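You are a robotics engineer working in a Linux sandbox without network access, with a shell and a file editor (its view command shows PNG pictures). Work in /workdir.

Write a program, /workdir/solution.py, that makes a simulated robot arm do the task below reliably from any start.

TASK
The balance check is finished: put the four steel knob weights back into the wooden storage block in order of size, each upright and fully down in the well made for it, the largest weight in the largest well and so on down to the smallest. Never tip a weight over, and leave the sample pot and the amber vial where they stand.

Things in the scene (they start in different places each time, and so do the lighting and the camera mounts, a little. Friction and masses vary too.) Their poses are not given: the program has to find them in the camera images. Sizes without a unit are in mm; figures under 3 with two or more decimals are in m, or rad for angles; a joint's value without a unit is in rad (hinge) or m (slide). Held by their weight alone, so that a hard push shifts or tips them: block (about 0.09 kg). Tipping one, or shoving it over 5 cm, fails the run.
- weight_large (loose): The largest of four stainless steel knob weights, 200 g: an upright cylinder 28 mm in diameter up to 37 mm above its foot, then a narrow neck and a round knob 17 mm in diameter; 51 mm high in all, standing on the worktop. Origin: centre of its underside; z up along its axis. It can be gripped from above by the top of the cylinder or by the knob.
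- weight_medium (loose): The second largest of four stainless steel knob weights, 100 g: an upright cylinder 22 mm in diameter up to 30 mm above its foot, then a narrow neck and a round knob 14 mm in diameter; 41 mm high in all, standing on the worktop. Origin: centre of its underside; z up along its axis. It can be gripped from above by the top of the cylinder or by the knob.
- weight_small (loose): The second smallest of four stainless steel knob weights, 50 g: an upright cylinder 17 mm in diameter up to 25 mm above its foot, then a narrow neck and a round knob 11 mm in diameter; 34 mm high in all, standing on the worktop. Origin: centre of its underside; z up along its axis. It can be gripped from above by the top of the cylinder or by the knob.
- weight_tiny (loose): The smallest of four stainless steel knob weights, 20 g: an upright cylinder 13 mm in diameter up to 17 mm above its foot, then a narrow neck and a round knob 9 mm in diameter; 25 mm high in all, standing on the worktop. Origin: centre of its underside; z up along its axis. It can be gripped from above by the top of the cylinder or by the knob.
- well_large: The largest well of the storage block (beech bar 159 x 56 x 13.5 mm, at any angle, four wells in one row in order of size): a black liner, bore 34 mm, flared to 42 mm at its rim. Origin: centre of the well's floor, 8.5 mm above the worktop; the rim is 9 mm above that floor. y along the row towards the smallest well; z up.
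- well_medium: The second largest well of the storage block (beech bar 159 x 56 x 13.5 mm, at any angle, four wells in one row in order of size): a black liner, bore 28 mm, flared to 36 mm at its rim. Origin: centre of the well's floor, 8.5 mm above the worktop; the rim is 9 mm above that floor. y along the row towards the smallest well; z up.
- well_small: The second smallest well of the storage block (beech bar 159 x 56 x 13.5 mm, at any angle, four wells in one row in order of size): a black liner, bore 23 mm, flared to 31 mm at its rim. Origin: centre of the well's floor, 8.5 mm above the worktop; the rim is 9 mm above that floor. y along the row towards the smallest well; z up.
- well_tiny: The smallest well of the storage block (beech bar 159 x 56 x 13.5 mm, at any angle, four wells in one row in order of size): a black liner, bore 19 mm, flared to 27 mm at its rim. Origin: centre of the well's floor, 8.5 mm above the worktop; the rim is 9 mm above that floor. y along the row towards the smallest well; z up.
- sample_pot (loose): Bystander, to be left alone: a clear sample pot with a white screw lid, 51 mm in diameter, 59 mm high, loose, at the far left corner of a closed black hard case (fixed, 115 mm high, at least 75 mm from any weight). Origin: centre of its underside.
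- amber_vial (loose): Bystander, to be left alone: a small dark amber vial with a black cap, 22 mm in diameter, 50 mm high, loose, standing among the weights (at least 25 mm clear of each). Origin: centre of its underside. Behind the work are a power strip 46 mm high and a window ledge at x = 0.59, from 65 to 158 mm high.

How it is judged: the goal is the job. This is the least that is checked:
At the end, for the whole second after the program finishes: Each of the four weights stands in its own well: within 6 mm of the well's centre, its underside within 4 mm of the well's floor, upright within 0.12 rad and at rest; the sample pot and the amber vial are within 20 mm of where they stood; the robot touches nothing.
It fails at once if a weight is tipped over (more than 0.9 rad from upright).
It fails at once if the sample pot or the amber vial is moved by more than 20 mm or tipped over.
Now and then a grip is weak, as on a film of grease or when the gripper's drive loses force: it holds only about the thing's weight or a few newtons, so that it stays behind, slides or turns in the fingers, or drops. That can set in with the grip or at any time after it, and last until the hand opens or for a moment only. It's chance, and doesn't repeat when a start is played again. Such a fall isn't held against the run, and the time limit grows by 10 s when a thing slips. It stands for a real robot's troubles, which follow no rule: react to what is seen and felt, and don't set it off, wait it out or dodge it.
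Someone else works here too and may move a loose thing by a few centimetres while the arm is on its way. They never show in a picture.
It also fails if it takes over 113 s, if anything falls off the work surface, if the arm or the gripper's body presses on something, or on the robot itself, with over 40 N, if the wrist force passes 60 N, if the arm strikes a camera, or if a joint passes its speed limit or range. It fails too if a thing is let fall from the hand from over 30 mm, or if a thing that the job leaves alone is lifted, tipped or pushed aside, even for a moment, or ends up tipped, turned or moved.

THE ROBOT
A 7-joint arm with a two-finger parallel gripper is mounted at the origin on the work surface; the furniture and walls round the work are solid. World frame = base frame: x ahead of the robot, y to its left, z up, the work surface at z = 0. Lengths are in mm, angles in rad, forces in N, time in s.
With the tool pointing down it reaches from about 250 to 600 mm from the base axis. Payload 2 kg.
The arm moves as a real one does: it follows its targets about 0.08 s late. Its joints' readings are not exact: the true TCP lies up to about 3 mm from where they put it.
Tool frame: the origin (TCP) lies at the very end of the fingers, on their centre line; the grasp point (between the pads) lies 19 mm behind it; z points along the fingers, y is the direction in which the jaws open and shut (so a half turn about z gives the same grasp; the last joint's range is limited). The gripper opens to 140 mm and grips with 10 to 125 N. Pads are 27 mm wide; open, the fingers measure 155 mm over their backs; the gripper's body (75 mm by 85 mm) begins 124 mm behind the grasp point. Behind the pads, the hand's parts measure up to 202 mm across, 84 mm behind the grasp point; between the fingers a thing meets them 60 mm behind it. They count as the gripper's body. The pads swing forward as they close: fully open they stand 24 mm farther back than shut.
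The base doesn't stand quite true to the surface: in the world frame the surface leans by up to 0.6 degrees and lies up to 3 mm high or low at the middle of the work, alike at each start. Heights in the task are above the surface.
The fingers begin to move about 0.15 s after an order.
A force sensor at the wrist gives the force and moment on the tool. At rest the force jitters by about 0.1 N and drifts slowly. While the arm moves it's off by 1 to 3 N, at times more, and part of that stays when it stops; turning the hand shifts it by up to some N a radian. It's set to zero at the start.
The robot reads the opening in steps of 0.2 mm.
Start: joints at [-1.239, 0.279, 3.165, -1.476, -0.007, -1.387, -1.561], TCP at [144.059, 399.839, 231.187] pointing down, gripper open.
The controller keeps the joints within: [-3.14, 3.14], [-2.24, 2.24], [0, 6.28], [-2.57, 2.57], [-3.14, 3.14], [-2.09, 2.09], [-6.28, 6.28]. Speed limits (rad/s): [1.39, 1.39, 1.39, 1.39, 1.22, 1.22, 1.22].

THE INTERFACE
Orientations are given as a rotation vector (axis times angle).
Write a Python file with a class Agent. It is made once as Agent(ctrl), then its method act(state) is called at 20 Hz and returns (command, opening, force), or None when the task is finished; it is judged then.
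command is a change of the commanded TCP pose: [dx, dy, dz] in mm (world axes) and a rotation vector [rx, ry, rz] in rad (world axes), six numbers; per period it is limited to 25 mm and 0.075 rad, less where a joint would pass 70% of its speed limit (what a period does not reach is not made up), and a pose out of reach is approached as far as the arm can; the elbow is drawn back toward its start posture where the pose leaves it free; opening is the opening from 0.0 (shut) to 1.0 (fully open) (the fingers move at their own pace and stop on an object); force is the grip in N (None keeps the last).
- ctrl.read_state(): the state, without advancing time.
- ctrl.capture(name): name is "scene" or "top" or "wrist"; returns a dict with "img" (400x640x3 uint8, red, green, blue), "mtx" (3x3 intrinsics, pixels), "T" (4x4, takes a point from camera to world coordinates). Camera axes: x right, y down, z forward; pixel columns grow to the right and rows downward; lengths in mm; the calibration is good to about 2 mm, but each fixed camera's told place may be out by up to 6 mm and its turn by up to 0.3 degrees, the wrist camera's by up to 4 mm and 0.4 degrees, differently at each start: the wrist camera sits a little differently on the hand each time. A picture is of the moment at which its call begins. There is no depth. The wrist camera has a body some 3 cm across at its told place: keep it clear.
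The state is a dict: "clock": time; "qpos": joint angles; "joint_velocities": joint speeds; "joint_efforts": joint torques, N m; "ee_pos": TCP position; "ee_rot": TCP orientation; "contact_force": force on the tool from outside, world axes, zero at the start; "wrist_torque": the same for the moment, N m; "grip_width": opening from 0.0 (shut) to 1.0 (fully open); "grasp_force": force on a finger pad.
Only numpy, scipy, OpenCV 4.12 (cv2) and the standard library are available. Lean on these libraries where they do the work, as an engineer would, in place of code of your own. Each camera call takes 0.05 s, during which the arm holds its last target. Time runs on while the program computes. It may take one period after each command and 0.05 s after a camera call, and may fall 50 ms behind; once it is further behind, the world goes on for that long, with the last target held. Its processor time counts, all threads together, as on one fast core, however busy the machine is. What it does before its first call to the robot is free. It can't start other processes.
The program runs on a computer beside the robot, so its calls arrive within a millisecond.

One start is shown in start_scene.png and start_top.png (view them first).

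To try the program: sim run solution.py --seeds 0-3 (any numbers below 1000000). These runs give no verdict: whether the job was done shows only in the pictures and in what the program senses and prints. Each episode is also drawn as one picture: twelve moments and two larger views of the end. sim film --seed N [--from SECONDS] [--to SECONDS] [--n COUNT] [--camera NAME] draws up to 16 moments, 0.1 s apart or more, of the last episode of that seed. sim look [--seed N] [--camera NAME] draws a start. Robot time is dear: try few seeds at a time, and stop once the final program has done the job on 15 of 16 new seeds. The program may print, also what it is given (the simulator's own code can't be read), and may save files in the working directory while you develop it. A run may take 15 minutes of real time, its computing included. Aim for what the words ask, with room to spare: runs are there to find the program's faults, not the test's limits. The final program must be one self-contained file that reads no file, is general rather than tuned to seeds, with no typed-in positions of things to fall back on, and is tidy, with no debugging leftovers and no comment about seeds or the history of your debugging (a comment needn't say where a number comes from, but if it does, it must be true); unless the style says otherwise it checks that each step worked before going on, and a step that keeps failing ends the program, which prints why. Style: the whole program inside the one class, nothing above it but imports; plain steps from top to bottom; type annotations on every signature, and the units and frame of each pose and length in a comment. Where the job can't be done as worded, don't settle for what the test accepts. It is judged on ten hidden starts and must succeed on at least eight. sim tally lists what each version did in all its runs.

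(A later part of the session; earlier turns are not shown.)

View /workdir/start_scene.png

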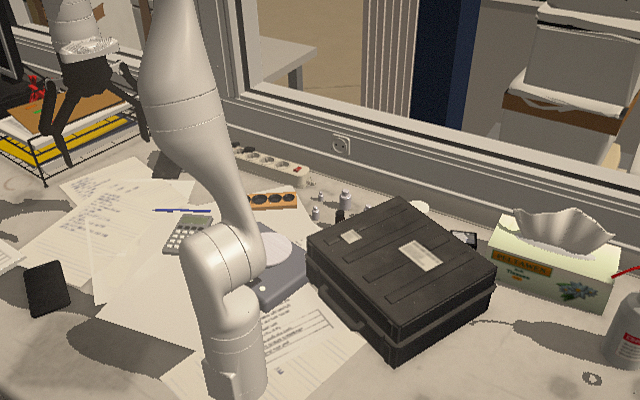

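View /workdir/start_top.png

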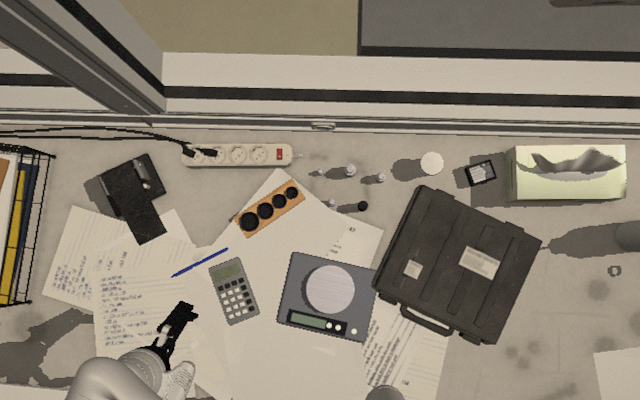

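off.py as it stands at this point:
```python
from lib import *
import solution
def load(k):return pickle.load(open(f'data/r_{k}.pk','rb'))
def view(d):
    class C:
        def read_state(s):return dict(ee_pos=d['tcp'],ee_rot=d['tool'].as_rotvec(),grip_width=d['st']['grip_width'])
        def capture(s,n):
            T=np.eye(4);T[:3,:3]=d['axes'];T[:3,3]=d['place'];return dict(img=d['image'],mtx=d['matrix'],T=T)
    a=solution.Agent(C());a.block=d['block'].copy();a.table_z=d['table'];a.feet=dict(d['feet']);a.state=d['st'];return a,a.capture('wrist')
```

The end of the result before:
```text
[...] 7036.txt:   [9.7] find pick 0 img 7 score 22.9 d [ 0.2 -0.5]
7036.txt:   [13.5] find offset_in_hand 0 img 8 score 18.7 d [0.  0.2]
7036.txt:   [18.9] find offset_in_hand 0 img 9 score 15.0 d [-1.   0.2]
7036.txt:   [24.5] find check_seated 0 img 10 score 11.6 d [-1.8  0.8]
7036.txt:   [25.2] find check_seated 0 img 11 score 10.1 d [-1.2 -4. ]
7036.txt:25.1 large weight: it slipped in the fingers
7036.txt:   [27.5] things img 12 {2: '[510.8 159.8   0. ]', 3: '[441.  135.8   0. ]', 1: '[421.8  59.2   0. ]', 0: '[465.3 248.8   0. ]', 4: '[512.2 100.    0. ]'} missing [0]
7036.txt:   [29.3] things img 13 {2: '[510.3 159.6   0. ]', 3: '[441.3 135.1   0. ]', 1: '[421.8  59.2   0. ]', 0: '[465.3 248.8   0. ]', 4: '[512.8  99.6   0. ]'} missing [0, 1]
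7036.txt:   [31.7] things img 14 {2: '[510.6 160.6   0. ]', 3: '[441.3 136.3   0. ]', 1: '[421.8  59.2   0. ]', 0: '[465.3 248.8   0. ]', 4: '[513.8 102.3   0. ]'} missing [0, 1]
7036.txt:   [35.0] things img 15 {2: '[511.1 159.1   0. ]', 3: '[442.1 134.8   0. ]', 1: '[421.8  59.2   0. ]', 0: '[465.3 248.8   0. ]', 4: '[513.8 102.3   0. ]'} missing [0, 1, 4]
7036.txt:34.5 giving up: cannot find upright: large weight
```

```bash
cd /workdir; cat > t14.py <<'E'
from off import *
rows=[]
for k,w,ii in(('1763',1,range(16,22)),('4815',1,(16,17,18,19,20,20)),('4815',2,range(29,35)),('5912',3,range(38,44)),('7036',0,range(10,16))):
    D,L=load(k);p=D[ii[0]]['feet'][w][:2];row=[]
    for i in ii:
        a,v=view(D[i]);u=a.project(v,np.r_[p,20]);s=a.find(v,w,p,0,4)[0]
        I=cv2.resize(cv2.getRectSubPix(v['image'][...,::-1].copy(),(80,80),tuple(u)),None,fx=4,fy=4,interpolation=cv2.INTER_CUBIC)
        cv2.putText(I,'%.1f %s'%(s[0],(s[1]-p).round(1)),(5,20),0,.6,(0,0,255),2);row.append(I)
    rows.append(np.hstack(row))
cv2.imwrite('m.png',np.vstack(rows))
E
python3 t14.py
```

View /workdir/m.png

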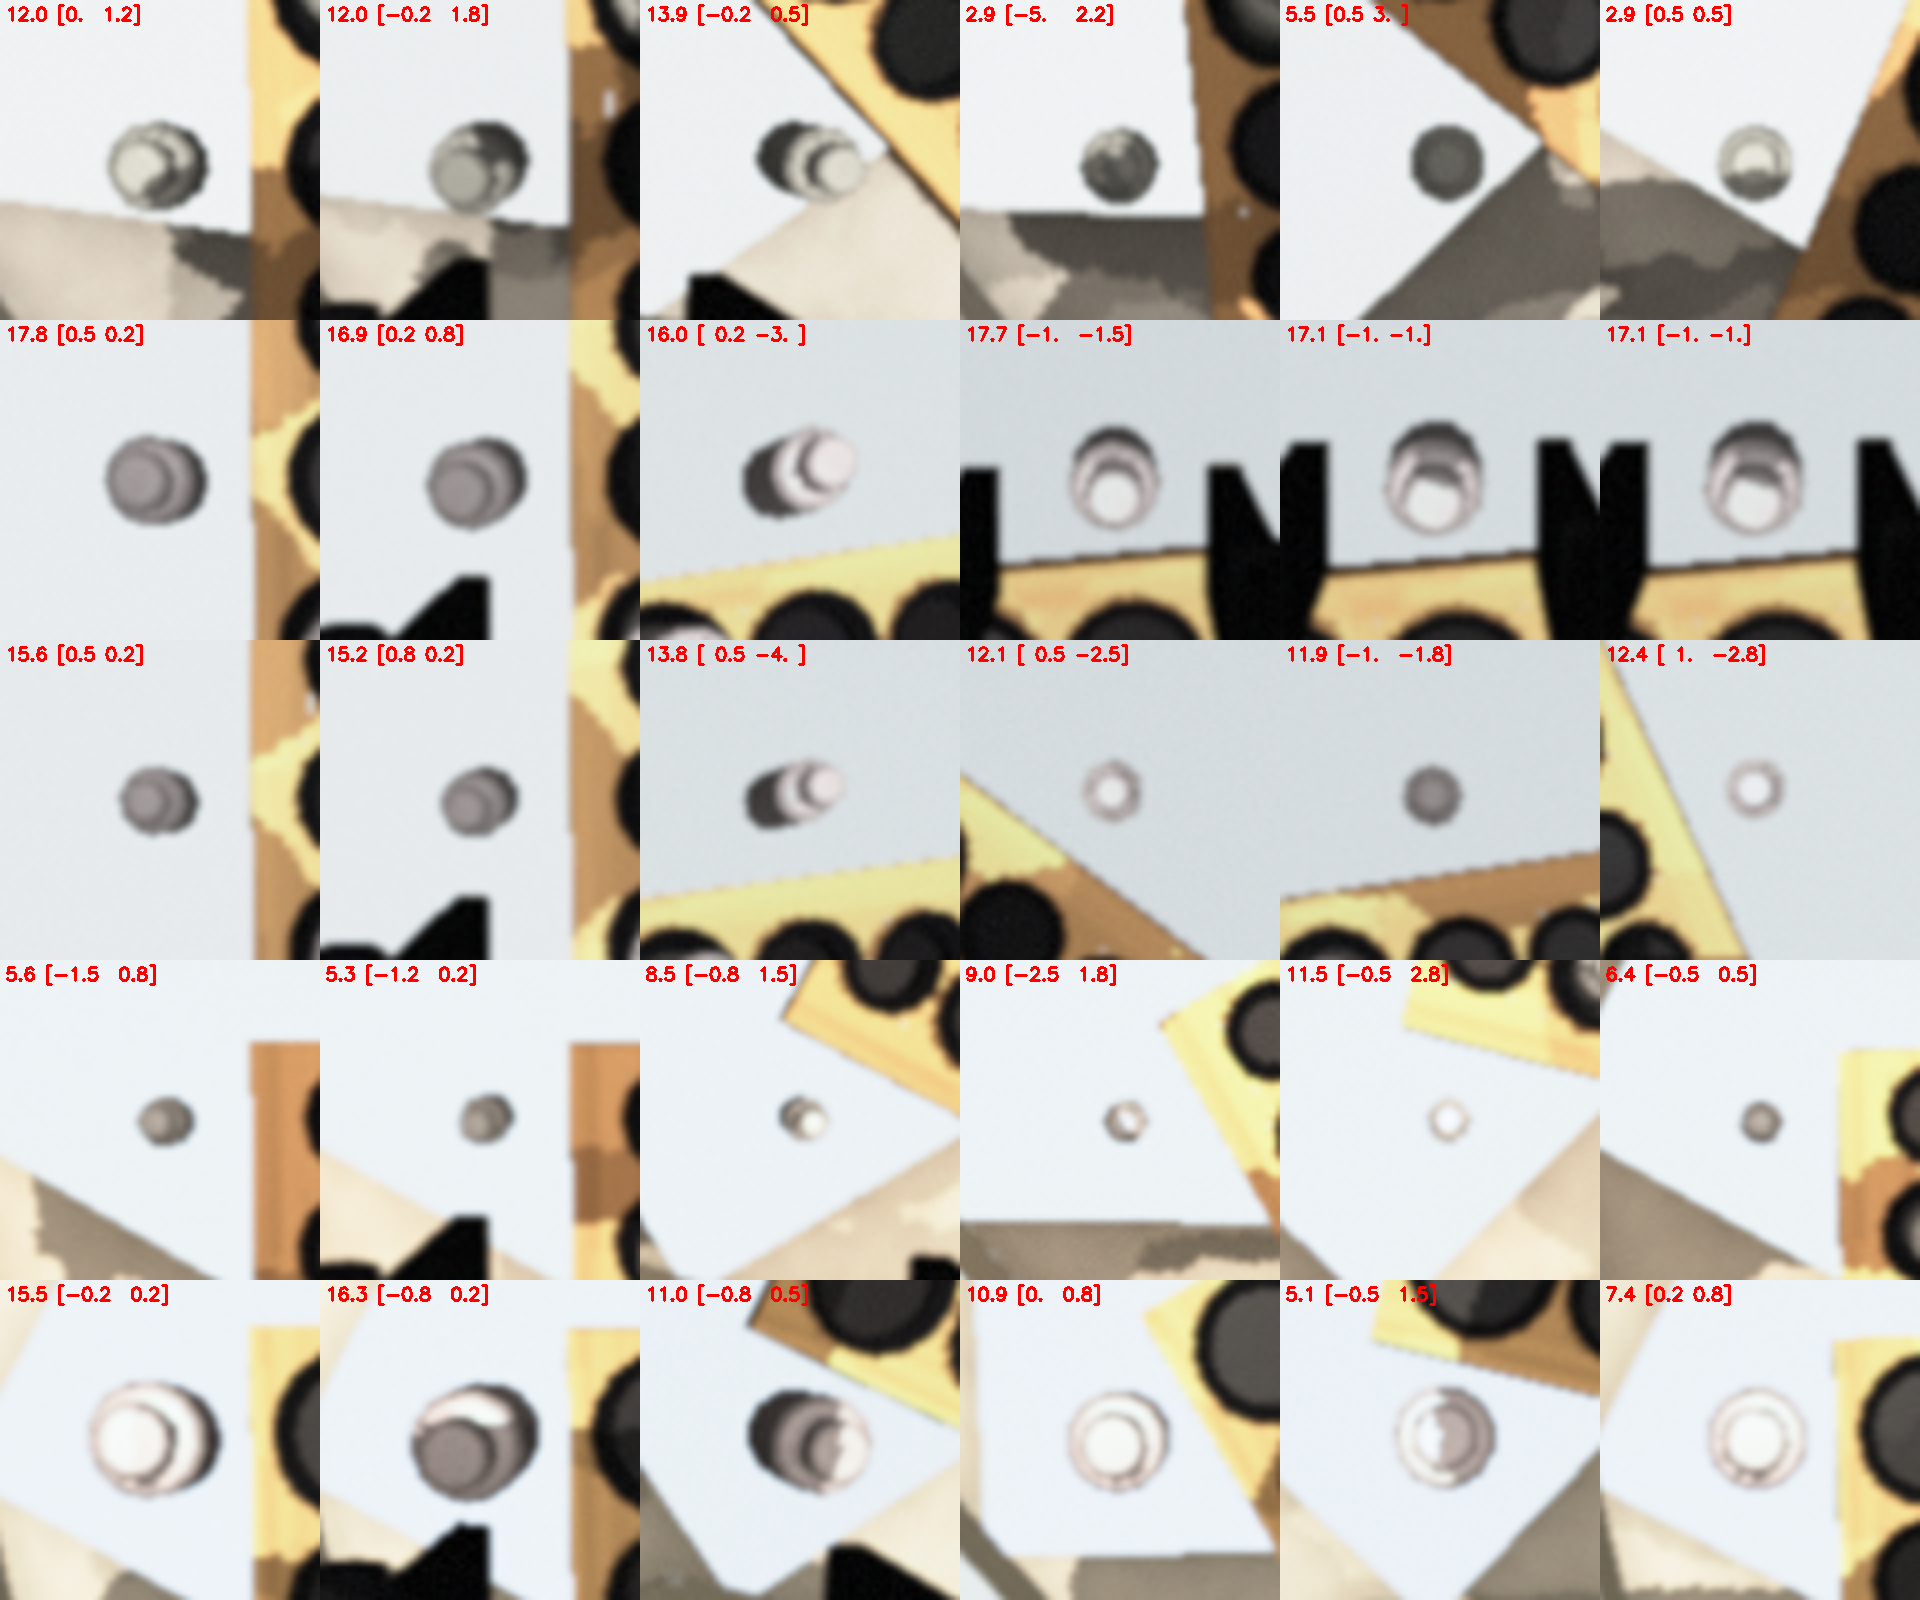

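```bash
cd /workdir; mv data/r_* old/; cat > t15.py <<'E'
from off import *
import os
from multiprocessing import Pool
cv2.setNumThreads(1)
A=solution.Agent
RG=[(l,b) for l,bs in((0,(-2,0,1)),(1,(-2,0,2)),(2,(-3,-2,-1,0,1,3)),(3,(-3,-2,-1,0,1,2))) for b in bs]
TY='n |n| |t| c |c|'.split();names=[(l,b,t) for l,b in RG for t in TY]
def F(v,k,xy,z):
    o=[];M=v['matrix']@v['axes'].T;c,s=A.SPOKES.T
    for l,b in RG:
        r,h=lev(k,l);a=((np.c_[xy,np.full(len(xy),z+h)]-v['place'])@M.T).astype(np.float32);q=((r+b)*A.SPOKES@M[:,:2].T).astype(np.float32)
        w=a[:,2:]+q[:,2];e=cv2.remap(v['edges'],(a[:,:1]+q[:,0])/w,(a[:,1:2]+q[:,1])/w,cv2.INTER_LINEAR)
        n=e[...,0]*c+e[...,1]*s;t=e[...,0]*s-e[...,1]*c;ch=e[...,2]*c+e[...,3]*s
        o+=[n.mean(1),abs(n).mean(1),abs(t).mean(1),ch.mean(1),abs(ch).mean(1)]
    return np.array(o).T
def items():
    out=[]
    for f in sorted(glob.glob('old/r_*.pk')):
        D,L=pickle.load(open(f,'rb'));key=f[6:10];fix={}
        for i,d in enumerate(D):
            if d['tag'] not in('survey','pick','check_seated') or (key=='1950' and i==28):continue
            lab={k:p[:2] for k,p in d['feet'].items() if p[2]==0 and k<4}
            if d['tag']=='check_seated' and not(key,i) in[('1763',16),('1763',17),('4815',16),('4815',17),('4815',29),('4815',30),('5912',38),('5912',39),('7036',10),('7036',11)]:
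                lab.pop(min(lab))
            if key=='4815' and i>=33:lab[3]=np.array([515.5,95])
            out.append((key,d,lab))
    O=pickle.load(open('cal1.pk','rb'));LAB=pickle.load(open('tr.pk','rb'))[3]
    for si,(W,z,t) in enumerate(O):
        key=['a','1950','b','6697','4815','1763','7036','5912','c','d'][si]
        for j,d in enumerate(W):
            if si>3 and j<3:continue
            out.append((key,dict(image=d['img'],matrix=d['mtx'],axes=d['T'][:3,:3],place=d['T'][:3,3],tcp=d['st']['ee_pos'],tool=R.from_rotvec(d['st']['ee_rot']),st=d['st'],block=np.array([0,0,z,0]),table=0,feet={}),{k:np.array(LAB[si][k]) for k in range(4)}))
    return out
IT=items()
loc=np.mgrid[-3:3.1:.5,-3:3.1:.5].reshape(2,-1).T
def work(arg):
    j,w=arg;key,d,lab=IT[j];a,v=view(d);z=a.block[2];P=[];N=[]
    G=np.mgrid[340:550:2.,-20:330:2.].reshape(2,-1).T
    idx=np.nonzero(w)[0]
    cl=cv2.blur(v['clear'],(17,17))
    for k,p in lab.items():
        u=a.project(v,np.r_[p,z+S[k][1]])
        if not(12<u[0]<628 and 12<u[1]<388 and cl[int(u[1]),int(u[0])]>.9):continue
        f=F(v,k,p+loc,z);i=(f@w-.15*(loc**2).sum(1)).argmax();q=p+loc[i]
        P.append((key,k,q[1]>200,f[i]))
        g=q+np.mgrid[-8:8.1:1,-8:8.1:1].reshape(2,-1).T;g=g[np.hypot(*(g-q).T)>2.5];f=F(v,k,g,z);N+=[(key,k,0,x) for x in f[np.argsort(-f@w)[:5]]]
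        if (j+k)%2:continue
        g=G[(np.hypot(*(G-q).T)>8)]
        if a.block[0]:g=g[a.block_distance(g)>3]
        else:g=g[g[:,1]<200]
        f=F(v,k,g,z);top=g[np.argsort(-f@w)[:40]];g=(top[:,None]+np.mgrid[-1:1.1:1,-1:1.1:1].reshape(2,-1).T).reshape(-1,2)
        f=F(v,k,g,z).reshape(40,9,-1);f=f[np.arange(40),(f@w).argmax(1)];N+=[(key,k,1,x) for x in f]
    return P,N
from scipy.optimize import minimize
def train(XP,wp,XN,idx,l1,l2=3e-4):
    n=len(idx);XP=XP[:,idx];XN=XN[:,idx]
    def f(p):
        w=p[:n]-p[n:2*n];sp=XP@w-p[-1];sn=XN@w-p[-1]
        gp=-wp/(1+np.exp(sp-1))/wp.sum();gn=8/(1+np.exp(-sn-1))/len(sn)
        L=(wp*np.logaddexp(0,1-sp)).sum()/wp.sum()+8*np.logaddexp(0,sn+1).mean()+l1*p[:-1].sum()+l2*w@w
        g=gp@XP+gn@XN+2*l2*w
        return L,np.r_[g+l1,-g+l1,-gp.sum()-gn.sum()]
    r=minimize(f,np.zeros(2*n+1),jac=True,bounds=[(0,None)]*(2*n+1),method='L-BFGS-B');w=np.zeros(len(names));w[idx]=r.x[:n]-r.x[n:2*n];return w,r.x[-1]
if __name__=='__main__':
    w=np.zeros(len(names))
    for n,x in(((0,0,'n'),4),((0,0,'|c|'),3),((0,-2,'|c|'),3),((1,-2,'n'),-3.5),((1,2,'n'),4),((2,-1,'n'),-2),((2,-1,'|c|'),4),((3,-3,'|t|'),-4),((3,-2,'n'),-5),((3,-2,'|n|'),5),((3,1,'n'),5)):w[names.index(n)]=x
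    NN_=[]
    with Pool(4) as pool:
      for it in range(3):
        r=pool.map(work,[(j,w) for j in range(len(IT))]);P=sum((x[0] for x in r),[]);N=sum((x[1] for x in r),[]);NN_+=N
        XP=np.array([p[3] for p in P]);wp=np.array([4. if p[2] else 1 for p in P]);XN=np.array([p[3] for p in NN_])
        w,b=train(XP,wp,XN,np.arange(len(w)),.002);print(len(P),(wp>1).sum(),len(XN),np.percentile(XP@w-b,[0,1,5,50]),np.percentile(XN@w-b,[99,99.9,100]),np.count_nonzero(w),flush=True)
    pickle.dump((P,NN_,w),open('tr2.pk','wb'))
    idx=list(np.nonzero(w)[0])
    while len(idx)>9:
        idx.remove(min(idx,key=lambda i:abs(w[i])*XN[:,i].std()));w,b=train(XP,wp,XN,np.array(idx),0)
        if len(idx) in(22,18,15,12,10):print(len(idx),round(b,1),np.percentile(XP@w-b,[0,1,5,50]),(XP@w-b)[wp>1].min().round(1),np.percentile(XN@w-b,[99,99.9,100]),[(names[i],float(w[i].round(1))) for i in idx])
E
time OMP_NUM_THREADS=1 OPENBLAS_NUM_THREADS=1 python3 t15.py
```

```text
332 29 8380 [0.51  0.825 1.949 6.729] [-3.163 -1.385 -0.291] 46
332 29 16760 [0.549 1.137 2.028 6.717] [-3.34  -1.448 -0.155] 44
332 29 25140 [0.631 1.121 2.024 6.723] [-3.337 -1.475 -0.062] 45
22 18.2 [0.576 1.258 2.343 7.999] 1.2 [-3.591 -1.292  0.058] [((0, -2, '|c|'), 3.3), ((0, 0, 'n'), 2.5), ((0, 0, '|n|'), 3.7), ((0, 1, 'n'), 2.8), ((1, -2, 'n'), -5.2), ((1, -2, 'c'), 3.2), ((1, 0, 'n'), 3.9), ((1, 0, '|c|'), 3.9), ((2, -3, 'n'), 1.6), ((2, -2, 'n'), -4.5), ((2, 0, '|n|'), 2.7), ((2, 0, 'c'), -2.1), ((2, 1, 'c'), -3.5), ((2, 3, 'n'), -2.2), ((2, 3, '|n|'), -4.2), ((2, 3, '|c|'), -3.8), ((3, -3, '|t|'), -4.6), ((3, -2, 'n'), -3.6), ((3, -2, '|n|'), 4.8), ((3, -1, 'n'), -3.1), ((3, 0, 'n'), 2.7), ((3, 1, 'n'), 5.6)]
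18 16.2 [0.548 0.92  2.305 7.882] 0.8 [-3.371 -1.228 -0.309] [((0, 0, 'n'), 2.6), ((0, 0, '|n|'), 4.7), ((0, 1, 'n'), 3.2), ((1, -2, 'n'), -4.9), ((1, -2, 'c'), 2.7), ((1, 0, 'n'), 3.8), ((1, 0, '|c|'), 4.9), ((2, -3, 'n'), 2.0), ((2, -2, 'n'), -4.9), ((2, 1, 'c'), -5.1), ((2, 3, '|n|'), -4.8), ((2, 3, '|c|'), -4.2), ((3, -3, '|t|'), -5.0), ((3, -2, 'n'), -3.4), ((3, -2, '|n|'), 4.7), ((3, -1, 'n'), -3.2), ((3, 0, 'n'), 2.8), ((3, 1, 'n'), 5.9)]
15 17.2 [-0.641  0.525  2.099  7.79 ] 0.5 [-3.193 -0.988  0.072] [((0, 0, '|n|'), 6.0), ((0, 1, 'n'), 5.0), ((1, -2, 'n'), -4.9), ((1, -2, 'c'), 2.9), ((1, 0, 'n'), 4.3), ((1, 0, '|c|'), 3.9), ((2, -2, 'n'), -3.3), ((2, 1, 'c'), -5.5), ((2, 3, '|n|'), -6.2), ((3, -3, '|t|'), -5.7), ((3, -2, 'n'), -3.1), ((3, -2, '|n|'), 4.9), ((3, -1, 'n'), -3.1), ((3, 0, 'n'), 2.9), ((3, 1, 'n'), 6.2)]
12 20.7 [-1.771  0.145  2.036  7.918] -1.8 [-2.608 -1.229  1.899] [((0, 0, '|n|'), 7.9), ((0, 1, 'n'), 5.2), ((1, -2, 'n'), -5.9), ((1, 0, 'n'), 5.2), ((2, -2, 'n'), -4.0), ((2, 1, 'c'), -3.7), ((2, 3, '|n|'), -6.7), ((3, -2, 'n'), -3.9), ((3, -2, '|n|'), 7.0), ((3, -1, 'n'), -3.0), ((3, 0, 'n'), 3.3), ((3, 1, 'n'), 7.0)]
10 20.9 [-2.066  0.205  1.805  7.613] -2.1 [-2.591 -0.921  1.452] [((0, 0, '|n|'), 7.9), ((0, 1, 'n'), 5.2), ((1, -2, 'n'), -6.0), ((1, 0, 'n'), 5.1), ((2, -2, 'n'), -3.9), ((2, 1, 'c'), -3.9), ((2, 3, '|n|'), -6.8), ((3, -2, 'n'), -5.1), ((3, -2, '|n|'), 7.5), ((3, 1, 'n'), 8.5)]

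real	1m32.647s
user	4m29.532s
sys	0m5.668s
```

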